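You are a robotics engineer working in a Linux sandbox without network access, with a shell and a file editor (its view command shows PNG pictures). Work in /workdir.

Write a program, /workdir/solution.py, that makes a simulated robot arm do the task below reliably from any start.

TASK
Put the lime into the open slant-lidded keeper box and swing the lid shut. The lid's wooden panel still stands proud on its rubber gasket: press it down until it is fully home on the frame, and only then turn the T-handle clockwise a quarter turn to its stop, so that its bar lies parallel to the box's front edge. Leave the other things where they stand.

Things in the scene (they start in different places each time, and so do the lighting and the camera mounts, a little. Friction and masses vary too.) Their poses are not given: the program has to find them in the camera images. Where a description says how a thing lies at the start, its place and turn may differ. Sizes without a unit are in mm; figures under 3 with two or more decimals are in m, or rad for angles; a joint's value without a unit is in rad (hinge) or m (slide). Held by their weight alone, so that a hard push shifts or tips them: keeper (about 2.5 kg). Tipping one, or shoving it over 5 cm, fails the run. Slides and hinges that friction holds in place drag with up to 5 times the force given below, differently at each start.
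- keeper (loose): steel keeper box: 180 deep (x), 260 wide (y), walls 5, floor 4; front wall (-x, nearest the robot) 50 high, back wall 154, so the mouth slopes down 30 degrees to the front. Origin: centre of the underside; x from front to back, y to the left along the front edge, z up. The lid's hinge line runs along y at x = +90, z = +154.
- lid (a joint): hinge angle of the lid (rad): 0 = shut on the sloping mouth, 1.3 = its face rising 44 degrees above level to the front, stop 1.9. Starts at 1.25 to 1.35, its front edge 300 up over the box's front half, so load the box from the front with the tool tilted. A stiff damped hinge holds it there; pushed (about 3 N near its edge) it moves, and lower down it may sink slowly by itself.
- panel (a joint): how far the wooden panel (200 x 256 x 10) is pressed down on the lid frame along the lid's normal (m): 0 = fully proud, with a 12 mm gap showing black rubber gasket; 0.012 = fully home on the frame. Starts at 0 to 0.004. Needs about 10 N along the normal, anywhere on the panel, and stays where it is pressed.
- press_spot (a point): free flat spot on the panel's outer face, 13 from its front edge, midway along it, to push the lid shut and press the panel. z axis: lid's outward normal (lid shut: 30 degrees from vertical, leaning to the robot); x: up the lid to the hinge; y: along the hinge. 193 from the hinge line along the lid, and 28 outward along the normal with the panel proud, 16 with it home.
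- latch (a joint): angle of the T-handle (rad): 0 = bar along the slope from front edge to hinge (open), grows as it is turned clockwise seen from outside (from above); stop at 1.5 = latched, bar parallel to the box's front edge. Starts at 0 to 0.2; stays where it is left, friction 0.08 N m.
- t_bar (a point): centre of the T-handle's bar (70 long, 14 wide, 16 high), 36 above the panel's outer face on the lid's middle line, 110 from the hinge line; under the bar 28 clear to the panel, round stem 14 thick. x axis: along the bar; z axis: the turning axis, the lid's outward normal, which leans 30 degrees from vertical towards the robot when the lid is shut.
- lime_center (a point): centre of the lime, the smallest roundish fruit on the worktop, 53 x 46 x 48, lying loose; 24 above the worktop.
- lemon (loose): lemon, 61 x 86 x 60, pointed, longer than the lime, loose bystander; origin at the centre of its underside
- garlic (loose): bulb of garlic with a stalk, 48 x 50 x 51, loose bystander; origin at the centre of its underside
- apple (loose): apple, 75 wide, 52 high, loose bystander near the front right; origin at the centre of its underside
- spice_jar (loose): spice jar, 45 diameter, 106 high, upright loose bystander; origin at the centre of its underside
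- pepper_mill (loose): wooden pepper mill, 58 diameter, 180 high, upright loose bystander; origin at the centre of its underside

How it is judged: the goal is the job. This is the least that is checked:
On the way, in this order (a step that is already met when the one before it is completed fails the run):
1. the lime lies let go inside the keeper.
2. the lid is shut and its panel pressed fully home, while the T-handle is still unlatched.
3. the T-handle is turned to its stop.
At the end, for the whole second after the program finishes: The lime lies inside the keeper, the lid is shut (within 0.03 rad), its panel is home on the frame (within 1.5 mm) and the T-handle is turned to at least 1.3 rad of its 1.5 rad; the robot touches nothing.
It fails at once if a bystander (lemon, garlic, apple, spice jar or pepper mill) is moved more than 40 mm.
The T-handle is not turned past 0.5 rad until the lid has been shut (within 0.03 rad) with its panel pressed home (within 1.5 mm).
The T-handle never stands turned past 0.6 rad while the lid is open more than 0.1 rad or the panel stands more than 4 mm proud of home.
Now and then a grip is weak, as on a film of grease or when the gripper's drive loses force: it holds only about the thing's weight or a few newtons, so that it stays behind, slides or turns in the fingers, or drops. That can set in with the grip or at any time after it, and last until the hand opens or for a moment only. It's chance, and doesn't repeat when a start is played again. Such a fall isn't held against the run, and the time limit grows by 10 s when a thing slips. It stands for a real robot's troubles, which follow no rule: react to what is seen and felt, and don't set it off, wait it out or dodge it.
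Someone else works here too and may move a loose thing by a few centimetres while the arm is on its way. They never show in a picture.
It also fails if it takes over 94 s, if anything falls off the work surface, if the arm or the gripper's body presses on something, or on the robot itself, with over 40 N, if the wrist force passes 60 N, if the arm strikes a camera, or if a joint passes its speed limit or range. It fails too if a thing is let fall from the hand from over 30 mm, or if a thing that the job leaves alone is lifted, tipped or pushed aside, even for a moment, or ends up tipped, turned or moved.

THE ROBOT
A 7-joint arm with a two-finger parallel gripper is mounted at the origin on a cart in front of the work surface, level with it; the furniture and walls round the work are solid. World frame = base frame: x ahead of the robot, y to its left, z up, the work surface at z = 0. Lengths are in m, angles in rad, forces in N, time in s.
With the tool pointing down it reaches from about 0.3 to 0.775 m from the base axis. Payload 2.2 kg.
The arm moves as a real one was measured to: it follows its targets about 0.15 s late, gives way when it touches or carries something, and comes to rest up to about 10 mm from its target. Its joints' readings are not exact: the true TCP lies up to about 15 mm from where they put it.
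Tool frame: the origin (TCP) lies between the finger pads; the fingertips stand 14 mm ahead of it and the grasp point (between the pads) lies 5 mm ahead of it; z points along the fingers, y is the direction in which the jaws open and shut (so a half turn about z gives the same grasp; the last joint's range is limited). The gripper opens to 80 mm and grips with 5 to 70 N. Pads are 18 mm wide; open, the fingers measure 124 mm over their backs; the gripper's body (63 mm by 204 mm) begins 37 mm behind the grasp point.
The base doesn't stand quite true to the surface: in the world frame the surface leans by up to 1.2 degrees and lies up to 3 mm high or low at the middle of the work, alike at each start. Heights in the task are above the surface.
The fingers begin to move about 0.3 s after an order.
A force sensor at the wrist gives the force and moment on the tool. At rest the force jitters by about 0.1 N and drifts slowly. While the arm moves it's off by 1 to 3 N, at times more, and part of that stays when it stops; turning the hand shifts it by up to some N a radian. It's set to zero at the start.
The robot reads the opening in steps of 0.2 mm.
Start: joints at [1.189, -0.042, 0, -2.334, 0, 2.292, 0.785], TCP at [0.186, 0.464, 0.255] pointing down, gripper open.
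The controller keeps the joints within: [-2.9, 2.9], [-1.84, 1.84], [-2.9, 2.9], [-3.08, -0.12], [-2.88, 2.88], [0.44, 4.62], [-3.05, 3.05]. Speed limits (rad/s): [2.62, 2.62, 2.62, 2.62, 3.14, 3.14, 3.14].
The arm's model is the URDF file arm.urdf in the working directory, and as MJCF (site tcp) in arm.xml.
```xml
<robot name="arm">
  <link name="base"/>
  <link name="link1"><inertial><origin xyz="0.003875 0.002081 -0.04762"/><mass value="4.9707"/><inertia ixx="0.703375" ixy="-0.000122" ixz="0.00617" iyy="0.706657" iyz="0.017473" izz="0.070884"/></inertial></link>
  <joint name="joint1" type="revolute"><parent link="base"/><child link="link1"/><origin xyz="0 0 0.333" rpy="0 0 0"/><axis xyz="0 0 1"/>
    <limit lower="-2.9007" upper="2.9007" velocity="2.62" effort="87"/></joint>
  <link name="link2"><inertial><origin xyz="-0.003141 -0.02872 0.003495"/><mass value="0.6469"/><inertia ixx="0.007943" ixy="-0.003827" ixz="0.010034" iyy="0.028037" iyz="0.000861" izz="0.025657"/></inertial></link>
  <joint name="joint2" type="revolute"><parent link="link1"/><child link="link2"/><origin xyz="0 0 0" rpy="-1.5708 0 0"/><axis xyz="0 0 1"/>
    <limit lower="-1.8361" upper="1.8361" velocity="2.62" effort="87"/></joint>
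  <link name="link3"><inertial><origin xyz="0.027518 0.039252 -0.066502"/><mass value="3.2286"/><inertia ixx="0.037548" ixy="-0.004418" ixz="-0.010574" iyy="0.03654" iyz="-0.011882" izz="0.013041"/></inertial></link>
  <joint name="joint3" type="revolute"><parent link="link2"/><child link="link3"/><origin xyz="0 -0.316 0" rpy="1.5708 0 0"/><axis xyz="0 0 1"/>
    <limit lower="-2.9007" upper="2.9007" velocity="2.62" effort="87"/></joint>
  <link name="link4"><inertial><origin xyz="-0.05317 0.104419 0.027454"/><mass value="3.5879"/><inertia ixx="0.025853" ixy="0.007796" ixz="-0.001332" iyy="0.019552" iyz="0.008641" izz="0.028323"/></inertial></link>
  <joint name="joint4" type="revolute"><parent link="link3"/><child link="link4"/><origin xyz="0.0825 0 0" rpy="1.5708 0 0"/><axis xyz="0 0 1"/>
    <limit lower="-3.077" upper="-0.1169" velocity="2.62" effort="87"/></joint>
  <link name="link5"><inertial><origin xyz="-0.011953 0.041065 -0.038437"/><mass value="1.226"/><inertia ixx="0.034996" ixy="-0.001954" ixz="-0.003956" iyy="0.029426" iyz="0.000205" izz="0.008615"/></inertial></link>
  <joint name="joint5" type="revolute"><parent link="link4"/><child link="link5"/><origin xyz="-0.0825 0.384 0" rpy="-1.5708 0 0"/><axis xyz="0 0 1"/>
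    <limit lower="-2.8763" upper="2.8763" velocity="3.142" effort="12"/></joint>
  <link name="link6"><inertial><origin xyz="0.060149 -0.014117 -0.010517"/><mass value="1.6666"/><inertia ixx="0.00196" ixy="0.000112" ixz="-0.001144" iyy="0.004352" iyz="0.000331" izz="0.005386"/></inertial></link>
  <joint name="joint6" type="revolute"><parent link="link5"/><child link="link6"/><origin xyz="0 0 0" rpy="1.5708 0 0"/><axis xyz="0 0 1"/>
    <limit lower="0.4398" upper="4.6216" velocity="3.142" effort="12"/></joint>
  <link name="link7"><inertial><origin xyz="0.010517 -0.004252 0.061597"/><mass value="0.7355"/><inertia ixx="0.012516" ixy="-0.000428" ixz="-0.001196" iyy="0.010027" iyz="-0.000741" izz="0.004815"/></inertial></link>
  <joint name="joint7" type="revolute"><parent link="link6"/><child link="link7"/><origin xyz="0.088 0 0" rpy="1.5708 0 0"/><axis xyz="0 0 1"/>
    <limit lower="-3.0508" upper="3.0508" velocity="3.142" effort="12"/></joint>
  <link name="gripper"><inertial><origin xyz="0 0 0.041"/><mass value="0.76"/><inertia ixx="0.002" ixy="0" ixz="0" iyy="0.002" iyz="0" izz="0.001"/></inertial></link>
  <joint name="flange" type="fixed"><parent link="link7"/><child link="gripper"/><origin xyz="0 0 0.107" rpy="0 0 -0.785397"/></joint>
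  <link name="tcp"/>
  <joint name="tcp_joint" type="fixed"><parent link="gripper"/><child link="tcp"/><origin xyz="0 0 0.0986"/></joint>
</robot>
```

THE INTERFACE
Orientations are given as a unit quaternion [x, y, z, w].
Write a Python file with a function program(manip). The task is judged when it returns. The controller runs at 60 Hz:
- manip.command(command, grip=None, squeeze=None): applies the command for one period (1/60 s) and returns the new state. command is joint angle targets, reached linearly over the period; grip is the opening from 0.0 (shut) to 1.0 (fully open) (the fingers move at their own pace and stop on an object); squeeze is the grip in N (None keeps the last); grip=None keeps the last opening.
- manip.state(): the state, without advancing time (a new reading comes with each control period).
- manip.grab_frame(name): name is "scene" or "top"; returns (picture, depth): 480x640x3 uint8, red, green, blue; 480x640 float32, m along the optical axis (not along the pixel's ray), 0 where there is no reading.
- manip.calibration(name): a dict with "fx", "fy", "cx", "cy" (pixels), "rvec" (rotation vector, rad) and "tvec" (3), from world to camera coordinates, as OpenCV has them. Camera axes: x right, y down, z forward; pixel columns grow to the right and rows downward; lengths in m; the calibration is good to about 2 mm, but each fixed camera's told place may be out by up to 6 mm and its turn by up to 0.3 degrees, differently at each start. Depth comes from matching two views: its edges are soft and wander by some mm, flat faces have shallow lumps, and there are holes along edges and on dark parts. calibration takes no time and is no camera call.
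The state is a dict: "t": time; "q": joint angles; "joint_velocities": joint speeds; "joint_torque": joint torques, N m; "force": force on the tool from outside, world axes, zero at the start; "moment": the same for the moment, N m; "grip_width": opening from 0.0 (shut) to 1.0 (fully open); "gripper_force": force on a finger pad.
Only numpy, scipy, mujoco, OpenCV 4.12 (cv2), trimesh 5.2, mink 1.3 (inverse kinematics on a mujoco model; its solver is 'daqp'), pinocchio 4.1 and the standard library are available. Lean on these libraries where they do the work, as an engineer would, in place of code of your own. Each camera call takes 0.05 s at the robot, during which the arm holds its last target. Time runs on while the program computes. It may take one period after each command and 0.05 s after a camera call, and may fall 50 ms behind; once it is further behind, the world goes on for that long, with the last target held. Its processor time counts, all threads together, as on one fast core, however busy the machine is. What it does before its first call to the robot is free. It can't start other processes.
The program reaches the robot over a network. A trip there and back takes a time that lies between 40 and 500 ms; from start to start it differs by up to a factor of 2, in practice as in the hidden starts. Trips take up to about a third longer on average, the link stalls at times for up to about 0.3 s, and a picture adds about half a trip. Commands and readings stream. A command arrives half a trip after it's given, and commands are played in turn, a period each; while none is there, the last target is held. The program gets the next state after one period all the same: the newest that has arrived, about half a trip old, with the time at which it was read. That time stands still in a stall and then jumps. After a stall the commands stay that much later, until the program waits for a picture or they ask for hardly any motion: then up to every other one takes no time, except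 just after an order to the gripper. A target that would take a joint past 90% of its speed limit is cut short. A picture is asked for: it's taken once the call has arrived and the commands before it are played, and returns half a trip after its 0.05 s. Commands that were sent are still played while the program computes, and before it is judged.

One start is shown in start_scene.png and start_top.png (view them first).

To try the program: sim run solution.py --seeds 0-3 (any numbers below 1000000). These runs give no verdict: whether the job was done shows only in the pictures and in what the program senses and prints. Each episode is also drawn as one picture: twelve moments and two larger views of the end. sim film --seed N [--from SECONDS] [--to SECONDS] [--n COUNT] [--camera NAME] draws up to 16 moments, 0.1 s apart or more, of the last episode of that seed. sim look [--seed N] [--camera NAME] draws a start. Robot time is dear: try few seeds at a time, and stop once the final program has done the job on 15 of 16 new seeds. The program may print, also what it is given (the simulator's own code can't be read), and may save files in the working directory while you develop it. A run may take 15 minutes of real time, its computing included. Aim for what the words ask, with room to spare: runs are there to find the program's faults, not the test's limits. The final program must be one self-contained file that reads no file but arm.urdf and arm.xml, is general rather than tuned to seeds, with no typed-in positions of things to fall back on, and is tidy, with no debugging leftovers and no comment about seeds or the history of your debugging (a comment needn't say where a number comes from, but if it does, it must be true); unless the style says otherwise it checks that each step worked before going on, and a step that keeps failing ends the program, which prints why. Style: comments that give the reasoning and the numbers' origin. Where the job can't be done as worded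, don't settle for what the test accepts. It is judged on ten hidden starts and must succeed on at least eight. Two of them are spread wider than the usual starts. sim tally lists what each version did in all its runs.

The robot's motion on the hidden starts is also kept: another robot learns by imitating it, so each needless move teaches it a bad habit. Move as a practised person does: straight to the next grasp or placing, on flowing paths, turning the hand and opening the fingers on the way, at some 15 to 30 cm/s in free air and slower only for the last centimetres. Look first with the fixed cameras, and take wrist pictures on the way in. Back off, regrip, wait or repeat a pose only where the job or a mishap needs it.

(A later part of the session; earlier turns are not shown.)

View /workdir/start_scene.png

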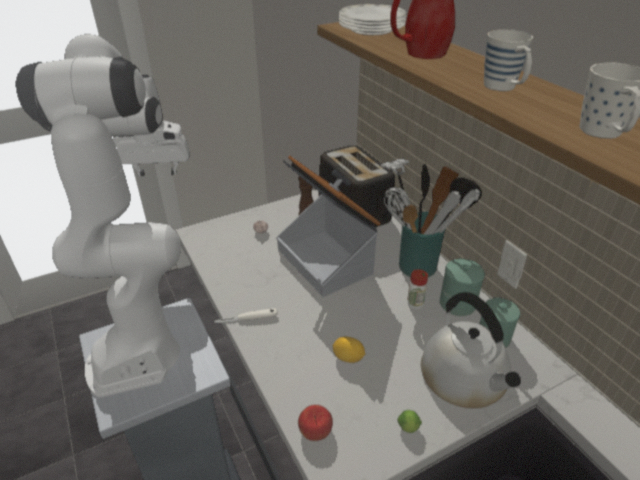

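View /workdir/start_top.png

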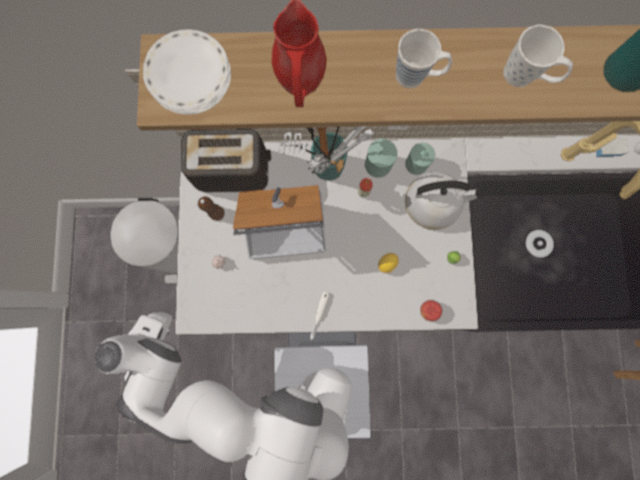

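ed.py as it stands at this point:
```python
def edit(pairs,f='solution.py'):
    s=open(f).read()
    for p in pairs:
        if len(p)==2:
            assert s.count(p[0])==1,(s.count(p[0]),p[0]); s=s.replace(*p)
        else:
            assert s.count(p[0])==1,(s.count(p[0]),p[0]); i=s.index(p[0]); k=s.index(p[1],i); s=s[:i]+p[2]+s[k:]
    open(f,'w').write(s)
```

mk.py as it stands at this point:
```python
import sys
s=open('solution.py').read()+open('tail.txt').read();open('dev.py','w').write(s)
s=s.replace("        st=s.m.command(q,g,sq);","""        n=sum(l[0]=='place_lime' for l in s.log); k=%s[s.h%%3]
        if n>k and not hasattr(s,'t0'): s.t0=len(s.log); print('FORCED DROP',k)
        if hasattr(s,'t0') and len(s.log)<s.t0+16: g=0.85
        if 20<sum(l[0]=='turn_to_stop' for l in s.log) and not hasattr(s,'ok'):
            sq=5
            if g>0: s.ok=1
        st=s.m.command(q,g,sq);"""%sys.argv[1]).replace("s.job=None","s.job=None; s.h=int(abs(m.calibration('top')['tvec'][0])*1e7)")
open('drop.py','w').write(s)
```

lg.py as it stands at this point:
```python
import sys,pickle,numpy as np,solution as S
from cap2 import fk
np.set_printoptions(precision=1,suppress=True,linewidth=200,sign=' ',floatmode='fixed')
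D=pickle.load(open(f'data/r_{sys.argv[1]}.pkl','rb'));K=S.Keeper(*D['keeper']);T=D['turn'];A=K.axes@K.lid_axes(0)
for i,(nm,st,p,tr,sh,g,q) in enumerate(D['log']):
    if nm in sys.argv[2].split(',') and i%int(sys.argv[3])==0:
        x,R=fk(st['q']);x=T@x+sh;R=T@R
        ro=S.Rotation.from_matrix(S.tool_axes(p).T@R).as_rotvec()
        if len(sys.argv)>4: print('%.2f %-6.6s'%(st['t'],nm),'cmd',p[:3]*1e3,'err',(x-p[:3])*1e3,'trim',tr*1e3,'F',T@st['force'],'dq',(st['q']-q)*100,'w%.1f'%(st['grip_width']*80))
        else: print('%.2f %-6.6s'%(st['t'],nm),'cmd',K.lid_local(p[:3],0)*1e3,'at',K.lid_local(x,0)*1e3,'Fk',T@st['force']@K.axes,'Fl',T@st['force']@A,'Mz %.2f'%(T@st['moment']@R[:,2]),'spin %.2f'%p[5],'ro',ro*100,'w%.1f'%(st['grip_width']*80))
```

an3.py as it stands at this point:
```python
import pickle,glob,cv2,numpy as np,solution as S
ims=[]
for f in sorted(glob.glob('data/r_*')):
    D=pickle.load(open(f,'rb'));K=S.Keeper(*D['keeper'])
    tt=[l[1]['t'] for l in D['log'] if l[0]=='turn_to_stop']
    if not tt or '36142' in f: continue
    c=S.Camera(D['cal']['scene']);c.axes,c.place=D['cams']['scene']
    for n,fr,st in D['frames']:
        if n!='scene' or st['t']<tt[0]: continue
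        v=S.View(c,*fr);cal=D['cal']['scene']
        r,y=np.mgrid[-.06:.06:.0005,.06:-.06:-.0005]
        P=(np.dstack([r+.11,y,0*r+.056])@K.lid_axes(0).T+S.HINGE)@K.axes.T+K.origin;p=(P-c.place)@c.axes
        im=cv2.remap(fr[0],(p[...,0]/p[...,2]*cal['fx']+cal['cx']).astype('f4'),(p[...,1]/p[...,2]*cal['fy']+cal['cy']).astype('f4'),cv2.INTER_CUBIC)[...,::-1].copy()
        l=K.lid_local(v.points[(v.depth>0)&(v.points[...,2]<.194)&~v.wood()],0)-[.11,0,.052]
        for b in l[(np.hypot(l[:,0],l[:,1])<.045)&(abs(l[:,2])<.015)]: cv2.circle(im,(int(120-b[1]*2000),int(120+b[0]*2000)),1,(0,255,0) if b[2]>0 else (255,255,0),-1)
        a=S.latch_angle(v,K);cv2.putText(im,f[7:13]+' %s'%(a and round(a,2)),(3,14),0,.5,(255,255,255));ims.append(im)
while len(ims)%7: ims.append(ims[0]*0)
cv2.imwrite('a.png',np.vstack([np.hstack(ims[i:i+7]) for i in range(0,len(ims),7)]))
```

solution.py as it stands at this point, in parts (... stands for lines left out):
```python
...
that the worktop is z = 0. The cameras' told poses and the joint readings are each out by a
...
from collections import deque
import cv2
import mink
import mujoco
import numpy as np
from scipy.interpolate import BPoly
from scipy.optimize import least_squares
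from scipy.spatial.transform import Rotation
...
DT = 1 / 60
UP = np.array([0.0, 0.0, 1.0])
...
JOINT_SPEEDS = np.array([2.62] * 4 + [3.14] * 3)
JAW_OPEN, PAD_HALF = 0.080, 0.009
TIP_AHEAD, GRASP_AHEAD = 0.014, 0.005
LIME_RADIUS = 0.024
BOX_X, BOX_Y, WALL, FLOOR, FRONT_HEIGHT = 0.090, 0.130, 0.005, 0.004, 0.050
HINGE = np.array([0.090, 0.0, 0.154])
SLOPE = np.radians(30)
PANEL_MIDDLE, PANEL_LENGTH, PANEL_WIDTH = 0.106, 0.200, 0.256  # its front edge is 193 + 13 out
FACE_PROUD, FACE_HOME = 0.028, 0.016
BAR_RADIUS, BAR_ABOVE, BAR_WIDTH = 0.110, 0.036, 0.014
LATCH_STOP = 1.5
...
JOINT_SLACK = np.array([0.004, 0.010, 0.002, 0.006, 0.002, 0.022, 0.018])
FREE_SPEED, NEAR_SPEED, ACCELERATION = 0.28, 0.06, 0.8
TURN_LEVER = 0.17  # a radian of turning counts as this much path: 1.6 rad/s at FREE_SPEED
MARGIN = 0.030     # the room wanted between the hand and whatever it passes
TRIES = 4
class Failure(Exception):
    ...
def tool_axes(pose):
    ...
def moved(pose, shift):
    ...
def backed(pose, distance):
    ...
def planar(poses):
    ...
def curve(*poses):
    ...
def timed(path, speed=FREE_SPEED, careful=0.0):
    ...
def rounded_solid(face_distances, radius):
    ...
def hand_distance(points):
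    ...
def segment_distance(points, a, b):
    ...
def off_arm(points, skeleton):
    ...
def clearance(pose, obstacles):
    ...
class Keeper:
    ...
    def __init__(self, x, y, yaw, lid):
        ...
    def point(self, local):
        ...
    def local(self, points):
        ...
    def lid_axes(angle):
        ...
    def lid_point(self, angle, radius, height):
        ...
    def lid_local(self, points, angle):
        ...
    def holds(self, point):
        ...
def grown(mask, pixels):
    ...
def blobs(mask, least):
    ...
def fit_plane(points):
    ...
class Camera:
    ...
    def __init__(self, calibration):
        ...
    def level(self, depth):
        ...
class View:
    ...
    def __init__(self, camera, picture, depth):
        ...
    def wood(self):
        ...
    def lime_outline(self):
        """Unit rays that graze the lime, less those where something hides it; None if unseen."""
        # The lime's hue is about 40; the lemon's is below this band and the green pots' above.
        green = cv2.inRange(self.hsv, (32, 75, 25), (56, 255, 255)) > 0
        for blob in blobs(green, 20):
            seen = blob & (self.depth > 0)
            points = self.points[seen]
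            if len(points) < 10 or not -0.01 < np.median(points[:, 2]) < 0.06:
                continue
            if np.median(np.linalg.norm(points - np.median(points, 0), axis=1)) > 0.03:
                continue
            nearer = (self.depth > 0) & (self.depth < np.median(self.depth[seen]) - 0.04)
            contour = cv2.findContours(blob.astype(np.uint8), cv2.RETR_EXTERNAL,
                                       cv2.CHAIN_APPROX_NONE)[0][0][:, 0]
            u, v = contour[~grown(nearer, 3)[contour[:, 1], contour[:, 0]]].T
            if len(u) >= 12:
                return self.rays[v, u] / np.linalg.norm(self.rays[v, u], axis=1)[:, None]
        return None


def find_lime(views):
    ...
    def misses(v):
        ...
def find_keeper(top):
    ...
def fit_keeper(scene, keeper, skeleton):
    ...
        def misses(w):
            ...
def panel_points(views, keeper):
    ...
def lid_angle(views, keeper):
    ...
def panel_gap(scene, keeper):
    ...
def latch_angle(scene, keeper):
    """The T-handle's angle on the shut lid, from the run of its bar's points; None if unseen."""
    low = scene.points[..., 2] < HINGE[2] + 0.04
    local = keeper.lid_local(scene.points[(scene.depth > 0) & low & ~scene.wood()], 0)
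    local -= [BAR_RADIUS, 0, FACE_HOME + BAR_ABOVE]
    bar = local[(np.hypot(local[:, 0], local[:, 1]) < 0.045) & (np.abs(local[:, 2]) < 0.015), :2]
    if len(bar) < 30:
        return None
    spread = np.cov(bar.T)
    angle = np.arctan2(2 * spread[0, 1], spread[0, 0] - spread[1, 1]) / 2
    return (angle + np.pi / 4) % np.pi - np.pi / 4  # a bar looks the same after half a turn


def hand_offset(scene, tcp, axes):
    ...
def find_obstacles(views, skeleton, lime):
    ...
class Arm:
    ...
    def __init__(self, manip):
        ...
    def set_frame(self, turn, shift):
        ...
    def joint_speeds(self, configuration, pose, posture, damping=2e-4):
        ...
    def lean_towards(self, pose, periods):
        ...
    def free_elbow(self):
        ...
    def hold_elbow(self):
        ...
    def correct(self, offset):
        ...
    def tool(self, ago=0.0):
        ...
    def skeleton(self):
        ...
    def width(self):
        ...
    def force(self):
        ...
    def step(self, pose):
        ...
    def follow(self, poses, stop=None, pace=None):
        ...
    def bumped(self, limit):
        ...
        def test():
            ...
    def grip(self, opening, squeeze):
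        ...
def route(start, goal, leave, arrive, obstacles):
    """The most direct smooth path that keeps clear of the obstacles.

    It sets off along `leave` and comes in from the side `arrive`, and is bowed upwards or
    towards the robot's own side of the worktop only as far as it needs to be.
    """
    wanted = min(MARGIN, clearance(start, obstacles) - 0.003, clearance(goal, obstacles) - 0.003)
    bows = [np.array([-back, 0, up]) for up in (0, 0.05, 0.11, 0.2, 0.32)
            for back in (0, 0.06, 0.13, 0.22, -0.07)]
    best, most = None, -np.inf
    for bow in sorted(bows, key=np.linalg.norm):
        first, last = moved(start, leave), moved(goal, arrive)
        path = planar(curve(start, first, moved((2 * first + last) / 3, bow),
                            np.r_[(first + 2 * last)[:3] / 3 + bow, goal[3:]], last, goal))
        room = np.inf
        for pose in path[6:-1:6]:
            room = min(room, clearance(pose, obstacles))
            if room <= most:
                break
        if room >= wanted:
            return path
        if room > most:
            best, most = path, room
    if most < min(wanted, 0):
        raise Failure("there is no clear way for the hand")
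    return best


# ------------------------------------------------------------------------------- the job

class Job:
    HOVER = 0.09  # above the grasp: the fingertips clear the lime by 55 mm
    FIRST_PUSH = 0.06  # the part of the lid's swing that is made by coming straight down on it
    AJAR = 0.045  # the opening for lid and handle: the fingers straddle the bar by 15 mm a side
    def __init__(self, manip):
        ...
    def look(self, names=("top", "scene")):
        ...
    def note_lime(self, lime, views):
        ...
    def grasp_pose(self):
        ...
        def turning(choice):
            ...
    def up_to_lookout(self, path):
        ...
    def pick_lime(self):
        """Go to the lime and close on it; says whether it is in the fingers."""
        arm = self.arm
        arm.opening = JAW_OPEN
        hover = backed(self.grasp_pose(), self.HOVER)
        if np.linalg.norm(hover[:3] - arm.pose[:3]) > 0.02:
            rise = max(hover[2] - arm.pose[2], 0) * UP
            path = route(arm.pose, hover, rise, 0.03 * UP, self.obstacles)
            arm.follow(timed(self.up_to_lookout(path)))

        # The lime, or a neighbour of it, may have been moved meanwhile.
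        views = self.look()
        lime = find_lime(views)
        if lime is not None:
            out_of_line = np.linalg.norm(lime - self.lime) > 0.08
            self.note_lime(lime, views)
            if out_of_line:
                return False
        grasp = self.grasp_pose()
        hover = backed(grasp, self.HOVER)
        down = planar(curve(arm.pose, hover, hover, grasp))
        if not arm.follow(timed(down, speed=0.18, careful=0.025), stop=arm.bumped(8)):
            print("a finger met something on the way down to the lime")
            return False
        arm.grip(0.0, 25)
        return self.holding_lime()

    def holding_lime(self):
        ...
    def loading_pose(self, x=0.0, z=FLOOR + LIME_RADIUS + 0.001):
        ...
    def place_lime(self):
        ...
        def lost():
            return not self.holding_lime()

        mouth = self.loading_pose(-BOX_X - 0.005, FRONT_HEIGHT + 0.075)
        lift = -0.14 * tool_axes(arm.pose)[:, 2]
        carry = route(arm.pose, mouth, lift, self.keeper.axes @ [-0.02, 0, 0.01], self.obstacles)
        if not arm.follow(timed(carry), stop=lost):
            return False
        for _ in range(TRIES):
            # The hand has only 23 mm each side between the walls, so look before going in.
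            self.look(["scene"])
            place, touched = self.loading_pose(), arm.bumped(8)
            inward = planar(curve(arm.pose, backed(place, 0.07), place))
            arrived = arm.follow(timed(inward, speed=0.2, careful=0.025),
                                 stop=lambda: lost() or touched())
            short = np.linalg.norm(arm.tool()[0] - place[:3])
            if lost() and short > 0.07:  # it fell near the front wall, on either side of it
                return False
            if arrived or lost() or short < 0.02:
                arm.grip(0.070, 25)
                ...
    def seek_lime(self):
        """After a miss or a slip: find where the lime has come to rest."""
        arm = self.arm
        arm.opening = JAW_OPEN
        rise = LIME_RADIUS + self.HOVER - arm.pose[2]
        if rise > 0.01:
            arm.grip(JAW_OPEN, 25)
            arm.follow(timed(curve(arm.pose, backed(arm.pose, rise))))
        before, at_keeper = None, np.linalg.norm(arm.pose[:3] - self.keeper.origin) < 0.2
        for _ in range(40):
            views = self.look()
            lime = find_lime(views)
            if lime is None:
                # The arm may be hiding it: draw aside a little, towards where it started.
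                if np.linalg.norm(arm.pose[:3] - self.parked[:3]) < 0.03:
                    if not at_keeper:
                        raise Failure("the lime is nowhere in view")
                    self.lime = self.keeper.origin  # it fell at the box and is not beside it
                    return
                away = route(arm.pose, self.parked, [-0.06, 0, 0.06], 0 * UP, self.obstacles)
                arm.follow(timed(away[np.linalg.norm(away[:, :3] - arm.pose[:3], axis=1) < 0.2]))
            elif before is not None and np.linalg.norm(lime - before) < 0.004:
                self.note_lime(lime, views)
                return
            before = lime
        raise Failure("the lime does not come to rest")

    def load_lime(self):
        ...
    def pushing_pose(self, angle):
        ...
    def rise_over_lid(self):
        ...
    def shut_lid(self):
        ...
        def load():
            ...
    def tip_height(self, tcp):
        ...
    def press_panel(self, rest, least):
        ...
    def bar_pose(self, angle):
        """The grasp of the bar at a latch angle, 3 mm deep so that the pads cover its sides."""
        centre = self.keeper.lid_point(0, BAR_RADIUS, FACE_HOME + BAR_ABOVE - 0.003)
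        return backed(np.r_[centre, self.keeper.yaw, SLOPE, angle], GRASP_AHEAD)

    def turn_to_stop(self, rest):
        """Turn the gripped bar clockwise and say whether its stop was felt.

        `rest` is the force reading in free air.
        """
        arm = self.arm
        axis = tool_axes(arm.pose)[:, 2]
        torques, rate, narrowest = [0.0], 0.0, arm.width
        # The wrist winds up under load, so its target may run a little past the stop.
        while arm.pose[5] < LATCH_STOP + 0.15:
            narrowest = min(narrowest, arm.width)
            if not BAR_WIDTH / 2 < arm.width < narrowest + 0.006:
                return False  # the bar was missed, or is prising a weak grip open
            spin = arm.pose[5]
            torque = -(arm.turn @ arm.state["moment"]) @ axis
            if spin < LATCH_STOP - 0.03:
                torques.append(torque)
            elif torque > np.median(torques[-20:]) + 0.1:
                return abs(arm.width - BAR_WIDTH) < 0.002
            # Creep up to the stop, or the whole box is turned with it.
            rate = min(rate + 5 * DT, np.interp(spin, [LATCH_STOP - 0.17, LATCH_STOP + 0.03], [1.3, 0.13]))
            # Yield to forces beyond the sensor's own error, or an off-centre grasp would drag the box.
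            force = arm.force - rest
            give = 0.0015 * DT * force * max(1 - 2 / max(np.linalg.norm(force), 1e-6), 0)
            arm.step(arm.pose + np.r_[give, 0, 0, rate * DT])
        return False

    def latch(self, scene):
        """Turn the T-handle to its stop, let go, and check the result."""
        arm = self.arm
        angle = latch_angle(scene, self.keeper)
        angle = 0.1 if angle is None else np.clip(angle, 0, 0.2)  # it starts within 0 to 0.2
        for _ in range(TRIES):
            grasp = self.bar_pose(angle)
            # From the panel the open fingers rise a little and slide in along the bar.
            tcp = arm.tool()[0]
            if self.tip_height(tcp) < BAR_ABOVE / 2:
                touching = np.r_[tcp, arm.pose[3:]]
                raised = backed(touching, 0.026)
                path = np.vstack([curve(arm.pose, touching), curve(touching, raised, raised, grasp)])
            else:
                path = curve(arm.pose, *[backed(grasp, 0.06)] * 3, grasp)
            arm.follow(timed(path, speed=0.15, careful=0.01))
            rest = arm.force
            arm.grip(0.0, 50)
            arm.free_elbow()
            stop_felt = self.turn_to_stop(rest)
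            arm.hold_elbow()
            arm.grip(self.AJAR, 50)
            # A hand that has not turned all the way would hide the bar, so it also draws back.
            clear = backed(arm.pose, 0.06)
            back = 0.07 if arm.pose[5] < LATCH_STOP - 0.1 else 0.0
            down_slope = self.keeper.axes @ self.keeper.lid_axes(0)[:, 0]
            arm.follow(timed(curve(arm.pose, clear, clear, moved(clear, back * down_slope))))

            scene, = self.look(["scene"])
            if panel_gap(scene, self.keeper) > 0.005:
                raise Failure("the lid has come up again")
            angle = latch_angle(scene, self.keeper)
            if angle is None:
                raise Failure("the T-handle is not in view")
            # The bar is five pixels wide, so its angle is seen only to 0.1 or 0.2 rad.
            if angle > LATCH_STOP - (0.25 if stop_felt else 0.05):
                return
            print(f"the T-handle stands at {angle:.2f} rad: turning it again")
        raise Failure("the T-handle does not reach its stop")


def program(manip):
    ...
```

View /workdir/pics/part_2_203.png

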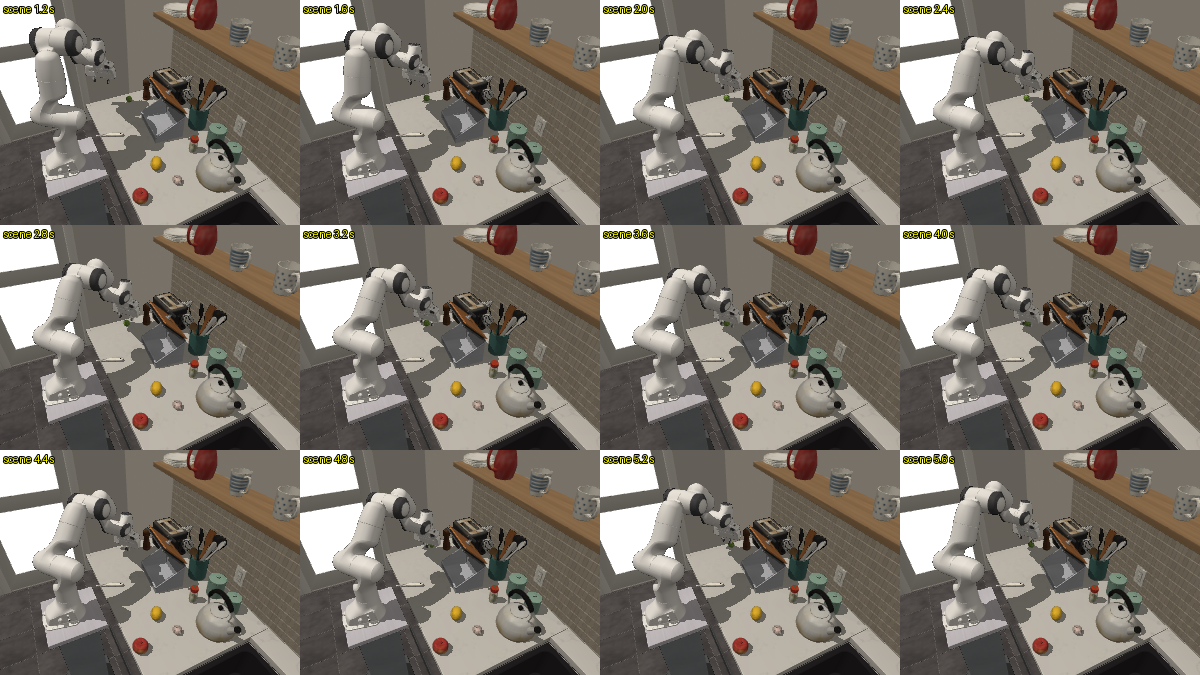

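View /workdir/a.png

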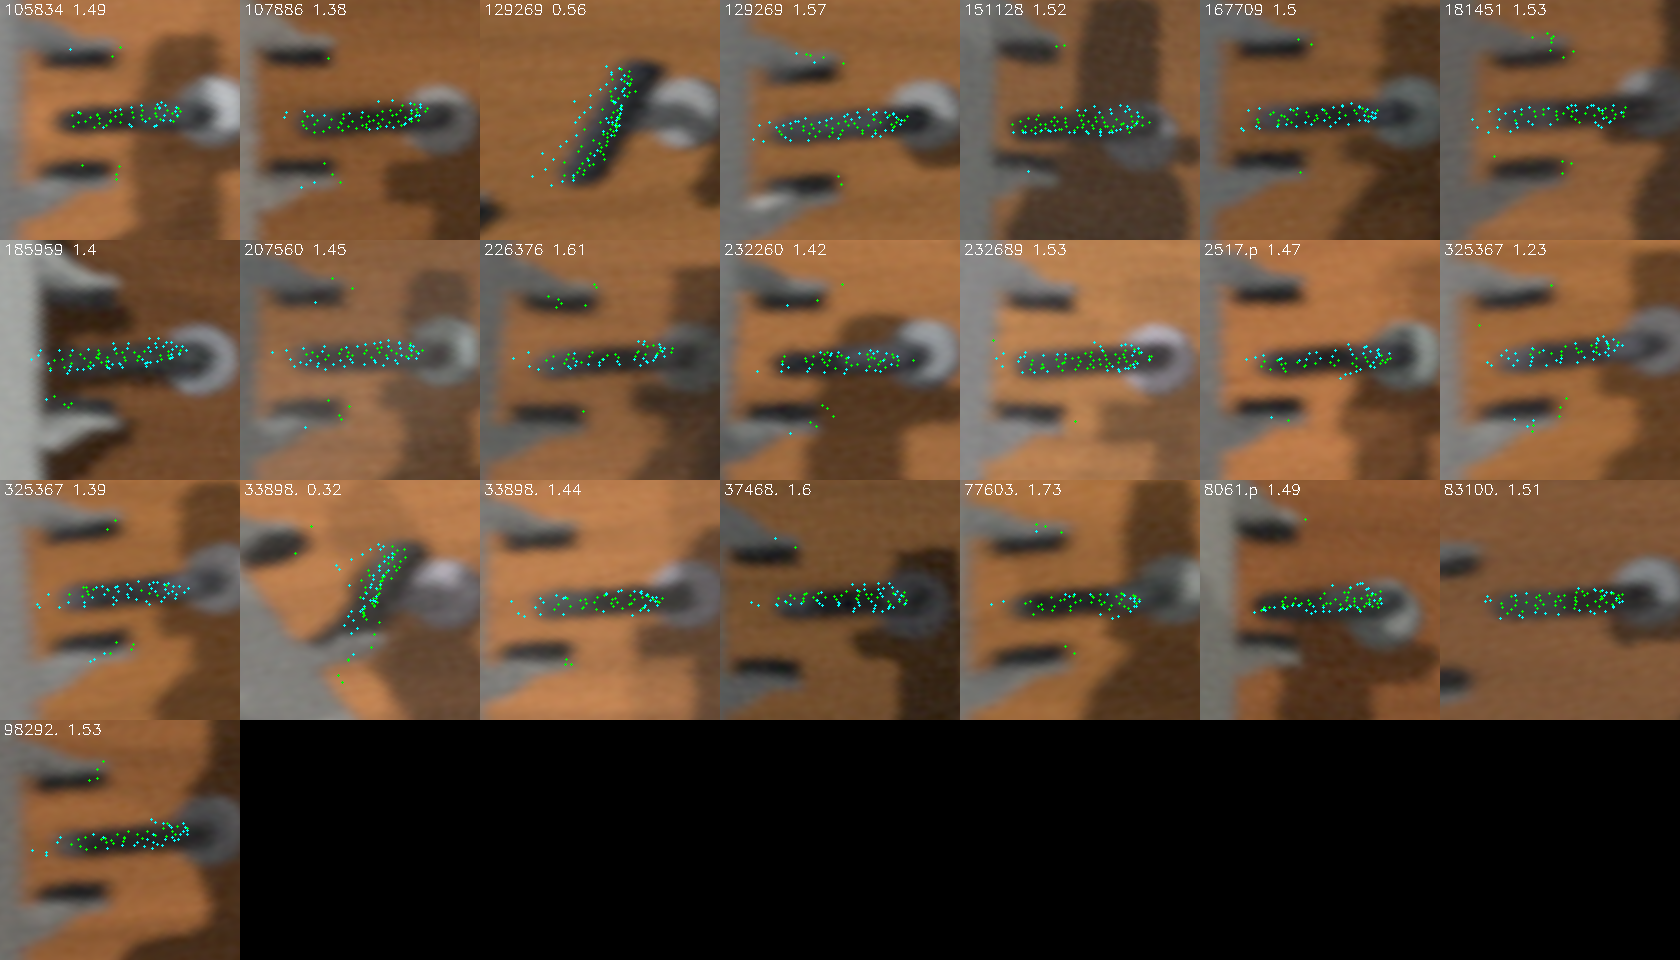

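```bash
cd /workdir; cat > an4.py <<'E'
import pickle,glob,cv2,numpy as np,solution as S
for f in sorted(glob.glob('data/r_*')):
    D=pickle.load(open(f,'rb'));C={}
    for n in D['cal']: C[n]=S.Camera(D['cal'][n]);C[n].axes,C[n].place=D['cams'][n]
    for i,(n,fr,st) in enumerate(D['frames']):
        if i==4: continue
        v=S.View(C[n],*fr)
        for k,b in enumerate(S.blobs(cv2.inRange(v.hsv,(32,75,25),(56,255,255))>0,20)):
            s=b&(v.depth>0);p=v.points[s];r=v.rays[b].mean(0);g=v.eye+r*(.024-v.eye[2])/r[2]
            z=np.median(p[:,2]);sp=np.median(np.linalg.norm(p-np.median(p,0),axis=1));o=v.lime_outline()
            if k or s.sum()<.8*b.sum() or not .02<z<.05 or sp>.022 or b.sum()<65 or o is None or len(o)<22: print(f[7:13],i,n,k,'px',b.sum(),s.sum(),'z %.3f z80 %.3f sp %.3f'%(z,np.percentile(p[:,2],80),sp),g[:2].round(3),np.median(v.hsv[b],0),o is not None and len(o))
E
python an4.py 2>&1 | tail -60
```

```text
105834 1 scene 1 px 20 20 z 0.018 z80 0.026 sp 0.010 [ 0.705 -0.184] [54.  99.5 77.5] 54
129269 7 top 0 px 92 71 z 0.042 z80 0.048 sp 0.013 [0.207 0.129] [ 40.  149.5 148. ] False
129269 17 scene 0 px 139 124 z 0.157 z80 0.163 sp 0.015 [0.527 0.205] [ 42. 147. 102.] False
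185959 1 scene 1 px 61 61 z 0.025 z80 0.034 sp 0.012 [ 0.674 -0.253] [ 53.  94. 103.] 56
185959 6 scene 1 px 53 53 z 0.025 z80 0.037 sp 0.013 [ 0.673 -0.253] [52. 95. 88.] 40
185959 7 scene 0 px 55 55 z 0.026 z80 0.039 sp 0.014 [ 0.674 -0.253] [52. 95. 87.] 55
185959 8 scene 0 px 58 58 z 0.024 z80 0.038 sp 0.011 [ 0.673 -0.253] [51.5 93.5 88. ] 51
232689 2 top 0 px 91 90 z 0.043 z80 0.047 sp 0.013 [ 0.538 -0.296] [ 41. 118. 143.] 17
232689 6 top 0 px 54 50 z 0.045 z80 0.050 sp 0.012 [ 0.428 -0.284] [ 41. 114. 150.] False
232689 8 top 0 px 42 35 z 0.045 z80 0.059 sp 0.013 [ 0.407 -0.277] [ 41. 110. 147.] False
232689 12 scene 0 px 36 28 z 0.152 z80 0.167 sp 0.018 [0.54  0.177] [ 42.  112.5 155.5] False
325367 1 scene 1 px 61 61 z 0.029 z80 0.039 sp 0.011 [ 0.698 -0.166] [ 53. 104.  71.] 57
325367 3 scene 1 px 61 60 z 0.028 z80 0.038 sp 0.010 [ 0.698 -0.166] [ 53. 102.  72.] 57
325367 6 scene 1 px 41 41 z 0.028 z80 0.040 sp 0.011 [ 0.699 -0.164] [ 52. 103.  72.] 39
325367 7 scene 0 px 56 56 z 0.026 z80 0.038 sp 0.011 [ 0.699 -0.167] [53. 99. 74.] 32
325367 8 scene 0 px 55 55 z 0.025 z80 0.036 sp 0.011 [ 0.698 -0.167] [ 52. 101.  72.] 31
325367 9 scene 0 px 51 50 z 0.028 z80 0.039 sp 0.011 [ 0.699 -0.166] [ 53. 101.  72.] 33
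33898. 14 scene 0 px 35 32 z 0.121 z80 0.138 sp 0.032 [0.549 0.208] [ 38. 111. 148.] False
343435 1 scene 1 px 39 39 z 0.028 z80 0.041 sp 0.010 [ 0.681 -0.178] [53. 98. 49.] 58
343435 3 scene 1 px 37 36 z 0.028 z80 0.042 sp 0.010 [ 0.682 -0.179] [ 52. 100.  50.] 31
36142. 1 scene 1 px 60 59 z 0.025 z80 0.035 sp 0.012 [ 0.694 -0.193] [51.  96.5 66.5] 60
36142. 3 scene 1 px 58 58 z 0.023 z80 0.036 sp 0.012 [ 0.694 -0.193] [51.  97.  64.5] 49
36142. 6 scene 1 px 66 66 z 0.022 z80 0.036 sp 0.012 [ 0.693 -0.193] [52.  99.  64.5] 39
36142. 7 scene 0 px 44 44 z 0.029 z80 0.036 sp 0.009 [ 0.698 -0.192] [ 52.5 101.   65. ] 31
36142. 8 scene 0 px 52 52 z 0.025 z80 0.033 sp 0.010 [ 0.695 -0.193] [ 52. 100.  63.] 43
77603. 1 scene 1 px 36 36 z 0.025 z80 0.037 sp 0.012 [ 0.659 -0.21 ] [52.  92.  71.5] 50
77603. 6 scene 1 px 35 35 z 0.025 z80 0.041 sp 0.011 [ 0.658 -0.21 ] [51. 91. 73.] 38
77603. 7 scene 0 px 20 20 z 0.030 z80 0.040 sp 0.009 [ 0.668 -0.208] [53.  95.  69.5] 21
77603. 8 scene 0 px 32 32 z 0.020 z80 0.038 sp 0.013 [ 0.658 -0.21 ] [52.5 93.  71.5] 38
8061.p 1 scene 1 px 69 69 z 0.028 z80 0.039 sp 0.011 [ 0.689 -0.182] [ 51. 105.  79.] 50
8061.p 3 scene 1 px 64 64 z 0.027 z80 0.038 sp 0.012 [ 0.688 -0.181] [ 51. 107.  68.] 42
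8061.p 6 scene 1 px 73 73 z 0.026 z80 0.039 sp 0.013 [ 0.688 -0.181] [ 52. 104.  68.] 43
```

```bash
cd /workdir; python - <<'E'
import cv2,numpy as np
R=[]
for f,(x,y) in (('part_2_203',(102,62)),('part_1_102',(140,162))):
    im=cv2.imread(f'pics/{f}.png');t=[cv2.convertScaleAbs(cv2.resize(im[r*225+y:r*225+y+56,c*300+x:c*300+x+56],(300,300),interpolation=cv2.INTER_CUBIC),alpha=1.4) for r in range(3) for c in range(4)]
    R+=[np.hstack(t[:6]),np.hstack(t[6:])]
cv2.imwrite('b.png',np.vstack(R))
E
```

View /workdir/b.png

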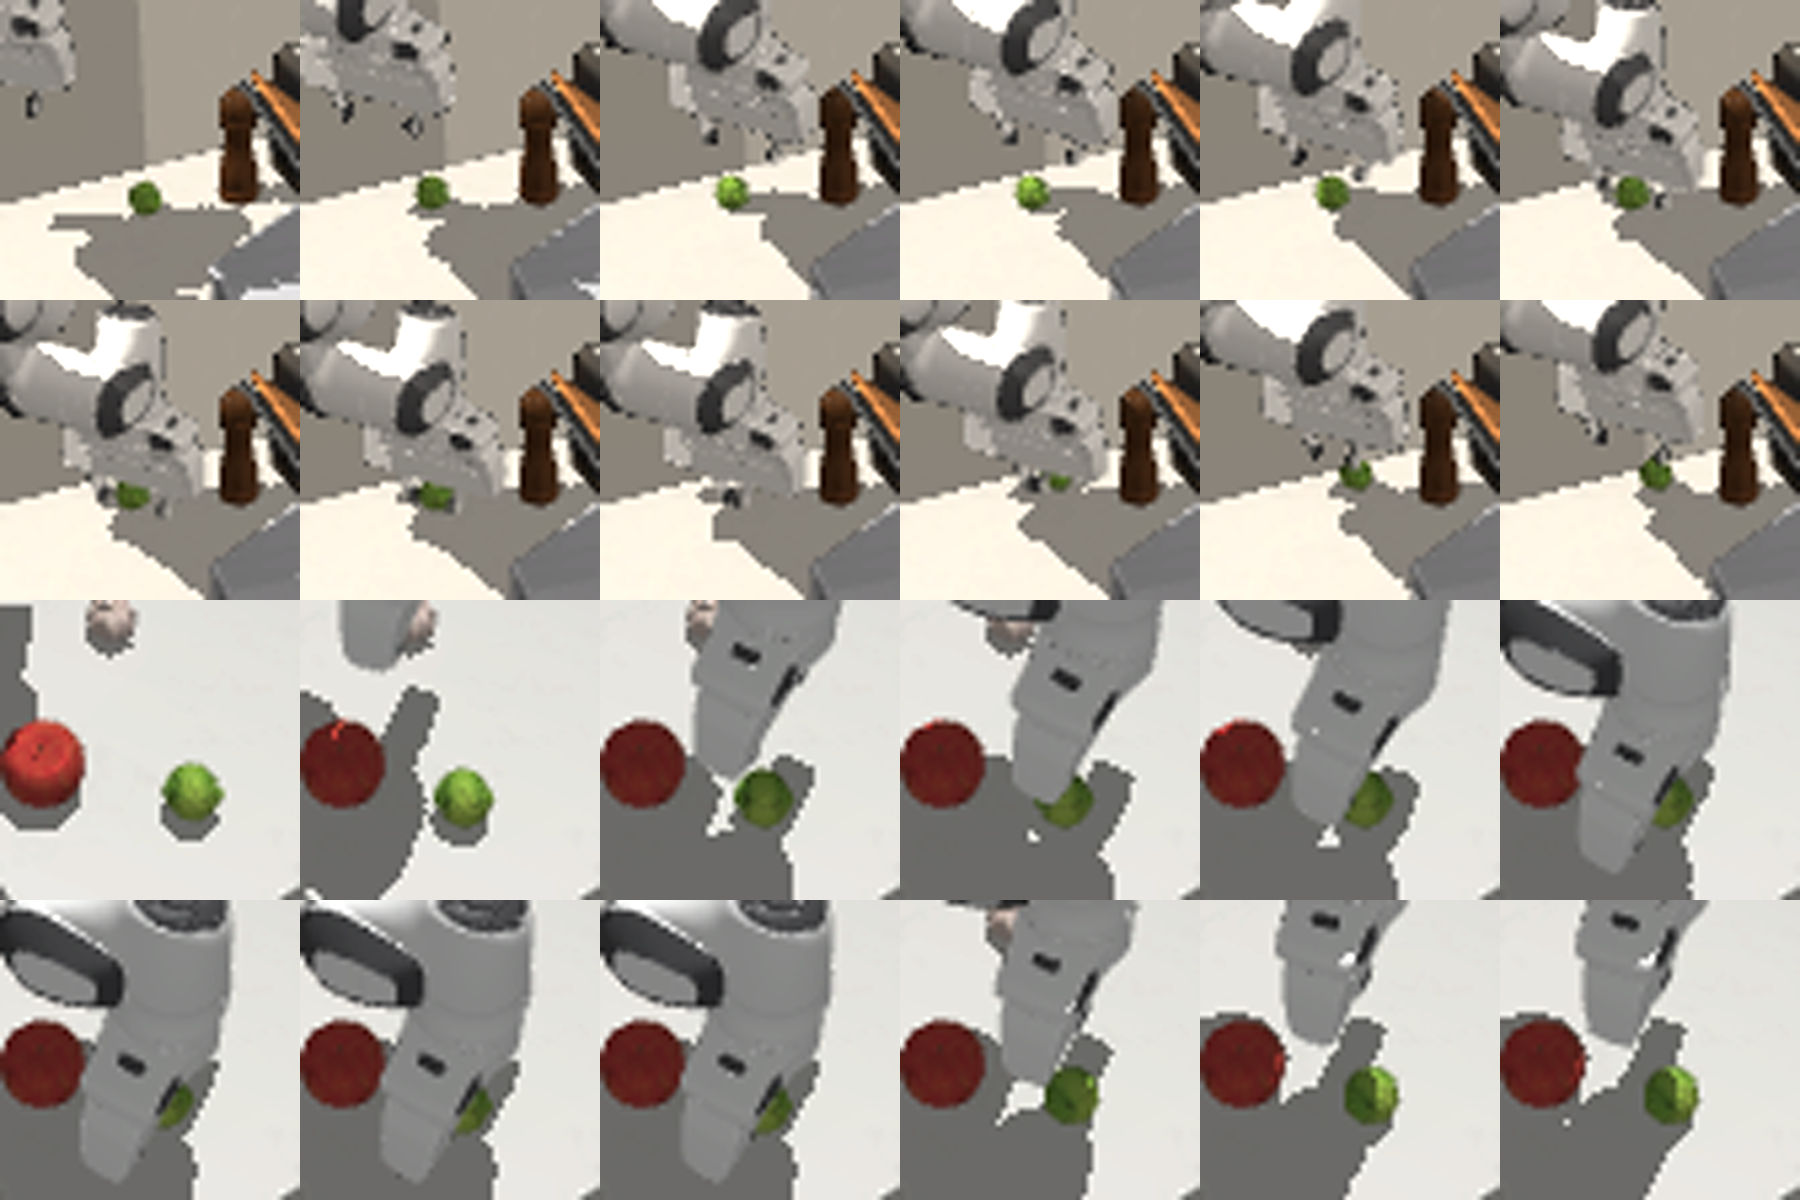

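```bash
cd /workdir; python - <<'E'
from ed import edit
edit([
('''            seen = blob & (self.depth > 0)
''','''            if np.median(self.hsv[blob][:, 0]) > 47:  # the spice jar's label, at about 52
                continue
            seen = blob & (self.depth > 0)
'''),
('    if len(bar) < 30:\n','''    # Stray depth from the fingers lies beside the bar: keep the strip that holds most points.
    angles = np.linspace(0, np.pi, 36)
    across = np.abs(bar @ np.array([-np.sin(angles), np.cos(angles)]))
    bar = bar[across[:, np.argmax((across < BAR_WIDTH / 2).sum(0))] < BAR_WIDTH]
    if len(bar) < 20:
'''),
('arm.grip(0.0, 25)','arm.grip(0.0, self.LIME_GRIP)'),
('arm.grip(0.070, 25)','arm.grip(0.070, self.LIME_GRIP)'),
('arm.grip(JAW_OPEN, 25)','arm.grip(JAW_OPEN, self.LIME_GRIP)'),
('arm.grip(0.0, 50)','arm.grip(0.0, self.BAR_GRIP)'),
('    FIRST_PUSH =','''    LIME_GRIP = 14  # ample for a small fruit, which a hard squeeze would only shoot out
    BAR_GRIP = 50   # across 18 mm pads this holds 0.9 N m, twice the stiffest latch's drag
    LEAN = 0.012    # how far the target sinks to bear on the box while turning: some 12 N
    FIRST_PUSH ='''),
('''        `rest` is the force reading in free air.
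''','''        A stiff latch drags about as hard as the box does on the worktop, so the hand bears
        down on it meanwhile. `rest` is the force reading in free air.
'''),
('        torques, rate, narrowest =','    def latch(','''        torques, rate, narrowest, sunk, felt = [], 0.0, arm.width, 0.0, False
        # The wrist winds up under load, so its target may run a little past the stop.
        while arm.pose[5] < LATCH_STOP + 0.17:
            narrowest = min(narrowest, arm.width)
            if not BAR_WIDTH / 2 < arm.width < narrowest + 0.006:
                break  # the bar was missed, or is prising a weak grip open
            spin = arm.pose[5]
            reached = spin + np.arcsin(arm.tool()[1][:, 0] @ tool_axes(arm.pose)[:, 1])
            torque = -(arm.turn @ arm.state["moment"]) @ axis
            torques.append(max(torque, 0))
            if reached > LATCH_STOP - 0.08 and torque > np.median(torques[-30:]) + 0.1:
                felt = abs(arm.width - BAR_WIDTH) < 0.002
                break
            # Creep up to the stop, or the whole box is turned with it.
            fastest = np.interp(spin, [LATCH_STOP - 0.17, LATCH_STOP + 0.03], [1.3, 0.13])
            rate = min(rate + 5 * DT, fastest)
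            # Yield to side forces beyond the sensor's error, or an off-centre grasp drags the box.
            force = (arm.force - rest) * [1, 1, 0]
            give = 0.002 * DT * force * max(1 - 2 / max(np.linalg.norm(force), 1e-6), 0)
            sink = min(0.04 * DT, self.LEAN - sunk)
            sunk += sink
            arm.step(arm.pose + np.r_[give - sink * UP, 0, 0, rate * DT])
        # Take the load off in the 0.3 s before the fingers begin to open.
        arm.opening = self.AJAR
        arm.follow(timed(curve(arm.pose, arm.pose + [0, 0, sunk, 0, 0, -0.015])))
        return felt

'''),
('''            stop_felt = self.turn_to_stop(rest)
''','''            stop_felt = self.turn_to_stop(rest)
'''),
('arm.grip(self.AJAR, 50)','arm.grip(self.AJAR, self.BAR_GRIP)'),
('is seen only to 0.1 or 0.2 rad.','is seen only to about 0.1 rad.'),
('(0.25 if stop_felt else 0.05)','(0.2 if stop_felt else 0.05)'),
('"""Turn the gripped bar clockwise and say whether its stop was felt.','"""Turn the gripped bar clockwise, begin to let go, and say whether its stop was felt.'),
])
E
sed -i "s/;cv2.putText(im,f\[7:13\]/;print(a and round(a,2),end=' ');cv2.putText(im,f[7:13]/" an3.py; python an3.py; echo
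python mk.py "(15,70,125)"; sim run dev.py --seeds 200,203,20 | tee o.txt | grep -v "drawn\|_lime\|lid_angle"; H=($(grep " log " o.txt | awk '{print $2}')); python lg.py ${H[0]} turn_to_stop 8 | cut -c1-170; python sm.py ${H[@]}
```

```text
1.49 1.49 0.52 1.48 1.52 1.5 1.52 1.48 1.51 1.48 1.54 1.54 1.53 1.44 1.49 0.43 1.52 1.54 1.55 1.48 1.51 1.45 
seed 200: ran (23.85 s, 0.21 s of it while the program computed)
  peaks (forces smoothed over 0.04 s; joint_speed as a share of its limit): {'wrist_N': 30.57, 'joint_speed': 0.49}
  printed:
    start keeper [570.6  90.1] -0.131 lid 1.32 lime [ 456.3 -434. ]
    5.9 grip 0.87s w 43.5 err [-2.2 -0.1 -0.5] F [-0.1 -0.1 -0.4] ang [-0.76, 0.0, -0.2]
    10.8 grip 0.67s w 67.8 err [-3.9 -1.3 -1.5] F [1.4 0.3 0.4] ang [0.17, 0.63, 0.24]
    17.4 shut_lid dhand [ 1.8 -3.9 -1.9] keeper [570.9  88.8] -0.131 err [ 6.6  0.4 27.1]
           panel_gap -2.04
           latch_angle 0.1
    18.5 grip 0.82s w 13.9 err [ 1.3  2.9 -1.3] F [0.5 2.9 0.3] ang [-0.13, 0.52, 0.1]
    21.2 grip 0.48s w 43.2 err [ 2.1  0.  -4.6] F [ 1.5 -0.2  0.2] ang [-0.13, 0.52, 1.55]
    22.4 latch dhand [ 1.2  0.9 -0.6] keeper [570.9  87.5] -0.137 err [ 11.4  -2.5 -14.1]
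           panel_gap -0.82
           latch_angle 1.53
    done: the lime is in the keeper, the panel is home and the T-handle is latched
    log 325367
seed 203: ran (21.87 s, 0.33 s of it while the program computed)
  peaks (forces smoothed over 0.04 s; joint_speed as a share of its limit): {'wrist_N': 53.52, 'joint_speed': 0.49}; upsets: ['lime was moved 23 mm at 1.6 s']
  printed:
    start keeper [588.4  50.4] -0.100 lid 1.31 lime [504.8 390.1]
    3.3 grip 0.80s w 47.6 err [-2.4  0.5 -0.5] F [-0.5  0.6 -0.3] ang [0.69, 0.0, 0.0]
    7.4 grip 0.60s w 67.4 err [-2.7 -1.8 -0.9] F [ 0.4  1.9 -0.5] ang [0.1, 0.62, 0.17]
    15.2 shut_lid dhand [ 4.1 -4.5 -2.4] keeper [590.   51.2] -0.112 err [14.9  4.3 55.7]
           panel_gap -0.53
           latch_angle 0.0
    16.6 grip 0.80s w 13.9 err [-0.1  2.1  0.1] F [ 0.5  3.8 -0. ] ang [-0.11, 0.52, 0.0]
    19.3 grip 0.45s w 42.3 err [ 2.2  0.5 -2.9] F [2.6 1.9 0.5] ang [-0.11, 0.52, 1.54]
    20.4 latch dhand [-2.2  1.7 -0.8] keeper [590.   50.4] -0.135 err [ 10.6  -1.6 -11.8]
           panel_gap -0.96
           latch_angle 1.47
    done: the lime is in the keeper, the panel is home and the T-handle is latched
    log 98292
seed 20: ran (23.7 s, 0.31 s of it while the program computed)
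  peaks (forces smoothed over 0.04 s; joint_speed as a share of its limit): {'wrist_N': 24.79, 'joint_speed': 0.5}; upsets: ['lime was moved 26 mm at 3.4 s']
  printed:
    start keeper [557.3  64.3] 0.017 lid 1.31 lime [ 388.8 -363.4]
    6.3 grip 0.87s w 43.2 err [-0.9 -0.6  0.3] F [ 2.6 -0.5  0.7] ang [-0.76, 0.0, -1.0]
    10.9 grip 0.68s w 67.6 err [-2.8  1.8 -0.9] F [ 2.1 -1.1  1.2] ang [0.12, 0.61, 0.1]
    17.2 shut_lid dhand [ 2.3 -3.  -3.3] keeper [556.5  65. ] 0.009 err [ 4.5  0.2 24.1]
           panel_gap -2.2
           latch_angle 0.13
    18.3 grip 0.83s w 13.7 err [0.6 2.1 0.9] F [1.8 2.  2.2] ang [0.01, 0.52, 0.13]
    21.1 grip 0.47s w 42.6 err [ 1.4 -0.1 -4.2] F [ 1.7 -5.4  0.5] ang [0.01, 0.52, 1.55]
    22.3 latch dhand [ 1.1 -0.  -1.7] keeper [555.4  61.5] 0.004 err [ 8.1 -0.3 -9.6]
           panel_gap -2.64
           latch_angle 1.46
    done: the lime is in the keeper, the panel is home and the T-handle is latched
    log 185959
3 run
19.39 turn_t cmd [ 111.9    1.4   51.3] at [ 110.0    4.0   52.6] Fk [ 0.1  2.9  0.4] Fl [-0.3  2.9  0.4] Mz 0.22 spin 0.12 ro [-0.2  0.4 -3.2] w13.7
19.52 turn_t cmd [ 114.8    1.9   46.7] at [ 110.1    4.1   52.5] Fk [-0.5  2.5  2.4] Fl [-0.8  2.5  2.3] Mz 0.11 spin 0.22 ro [ -0.1   0.4 -13.3] w13.7
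19.65 turn_t cmd [ 117.1    2.3   44.2] at [ 110.4    4.0   52.2] Fk [-5.3  1.1 13.2] Fl [-2.0  1.1 14.1] Mz -0.42 spin 0.39 ro [  0.0   0.2 -26.6] w13.7
19.79 turn_t cmd [ 118.5    2.4   45.0] at [ 110.1    3.7   51.8] Fk [-6.9 -1.6 15.9] Fl [-2.0 -1.6 17.2] Mz -0.44 spin 0.57 ro [  0.5   0.1 -33.3] w13.7
19.93 turn_t cmd [ 119.7    2.3   45.7] at [ 109.9    3.3   51.5] Fk [-4.6 -1.9 15.7] Fl [-3.8 -1.9 15.9] Mz -0.42 spin 0.74 ro [  0.8   0.2 -35.5] w13.4
20.06 turn_t cmd [ 120.7    2.0   46.3] at [ 110.4    2.7   51.6] Fk [-4.0 -3.7 14.7] Fl [-3.9 -3.7 14.7] Mz -0.43 spin 0.91 ro [  0.9   0.1 -36.1] w13.4
20.19 turn_t cmd [ 121.3    1.5   46.7] at [ 110.9    2.2   51.6] Fk [-2.9 -5.5 15.6] Fl [-5.3 -5.5 15.0] Mz -0.44 spin 1.09 ro [  1.1   0.0 -36.2] w13.4
20.32 turn_t cmd [ 121.8    0.9   47.0] at [ 111.5    1.7   51.6] Fk [-2.2 -4.7 13.6] Fl [-4.9 -4.7 12.9] Mz -0.42 spin 1.26 ro [  1.2  -0.1 -37.3] w13.4
20.45 turn_t cmd [ 122.3    0.4   47.2] at [ 112.2    1.2   51.6] Fk [-2.7 -2.9 16.4] Fl [-5.9 -2.9 15.5] Mz -0.40 spin 1.42 ro [  1.3  -0.3 -35.5] w13.4
20.59 turn_t cmd [122.8  -0.1  47.5] at [ 113.0    0.9   51.6] Fk [-2.6 -4.5 14.2] Fl [-4.9 -4.5 13.6] Mz -0.37 spin 1.49 ro [  1.3  -0.5 -24.7] w13.4
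20.72 turn_t cmd [123.3  -0.5  47.8] at [ 113.5    0.6   51.6] Fk [-2.0 -2.0 12.0] Fl [-4.2 -2.0 11.4] Mz -0.34 spin 1.53 ro [  1.3  -0.6 -15.0] w13.4
20.86 turn_t cmd [123.6  -0.5  48.0] at [ 113.9    0.4   51.6] Fk [-0.7 -1.4 10.9] Fl [-4.8 -1.4  9.8] Mz -0.34 spin 1.54 ro [ 1.4 -0.7 -8.1] w13.4
20.99 turn_t cmd [123.7  -0.5  48.0] at [ 114.1    0.4   51.6] Fk [ 0.3 -0.6 10.4] Fl [-5.4 -0.6  8.9] Mz -0.48 spin 1.56 ro [ 1.4 -0.8 -5.6] w13.4
21.12 turn_t cmd [120.2  -0.5  54.0] at [ 114.1    0.5   51.6] Fk [ 1.6  0.3  9.1] Fl [-5.9  0.3  7.1] Mz -0.72 spin 1.55 ro [ 1.4 -0.8 -3.1] w13.4
325367 pick_ 4 | place 4 | rise_ 4 | shut_ 9 | press 18 | travel 9.5 gap 3.2 | latch 32 | turn_ 18 | hand 1.52 cmd 1.55 drag 0.40 end 0.57 | latch 2
98292 pick_ 4 | place 4 | rise_ 4 | shut_ 9 | press 49 | travel 9.5 gap 6.9 | latch 55 | turn_ 21 | hand 1.50 cmd 1.54 drag 0.41 end 0.70 | latch 2
185959 pick_ 7 | place 4 | rise_ 4 | shut_ 7 | press 24 | travel 9.3 gap 3.6 | latch 27 | turn_ 16 | hand 1.53 cmd 1.55 drag 0.44 end 0.74 | latch 2
```

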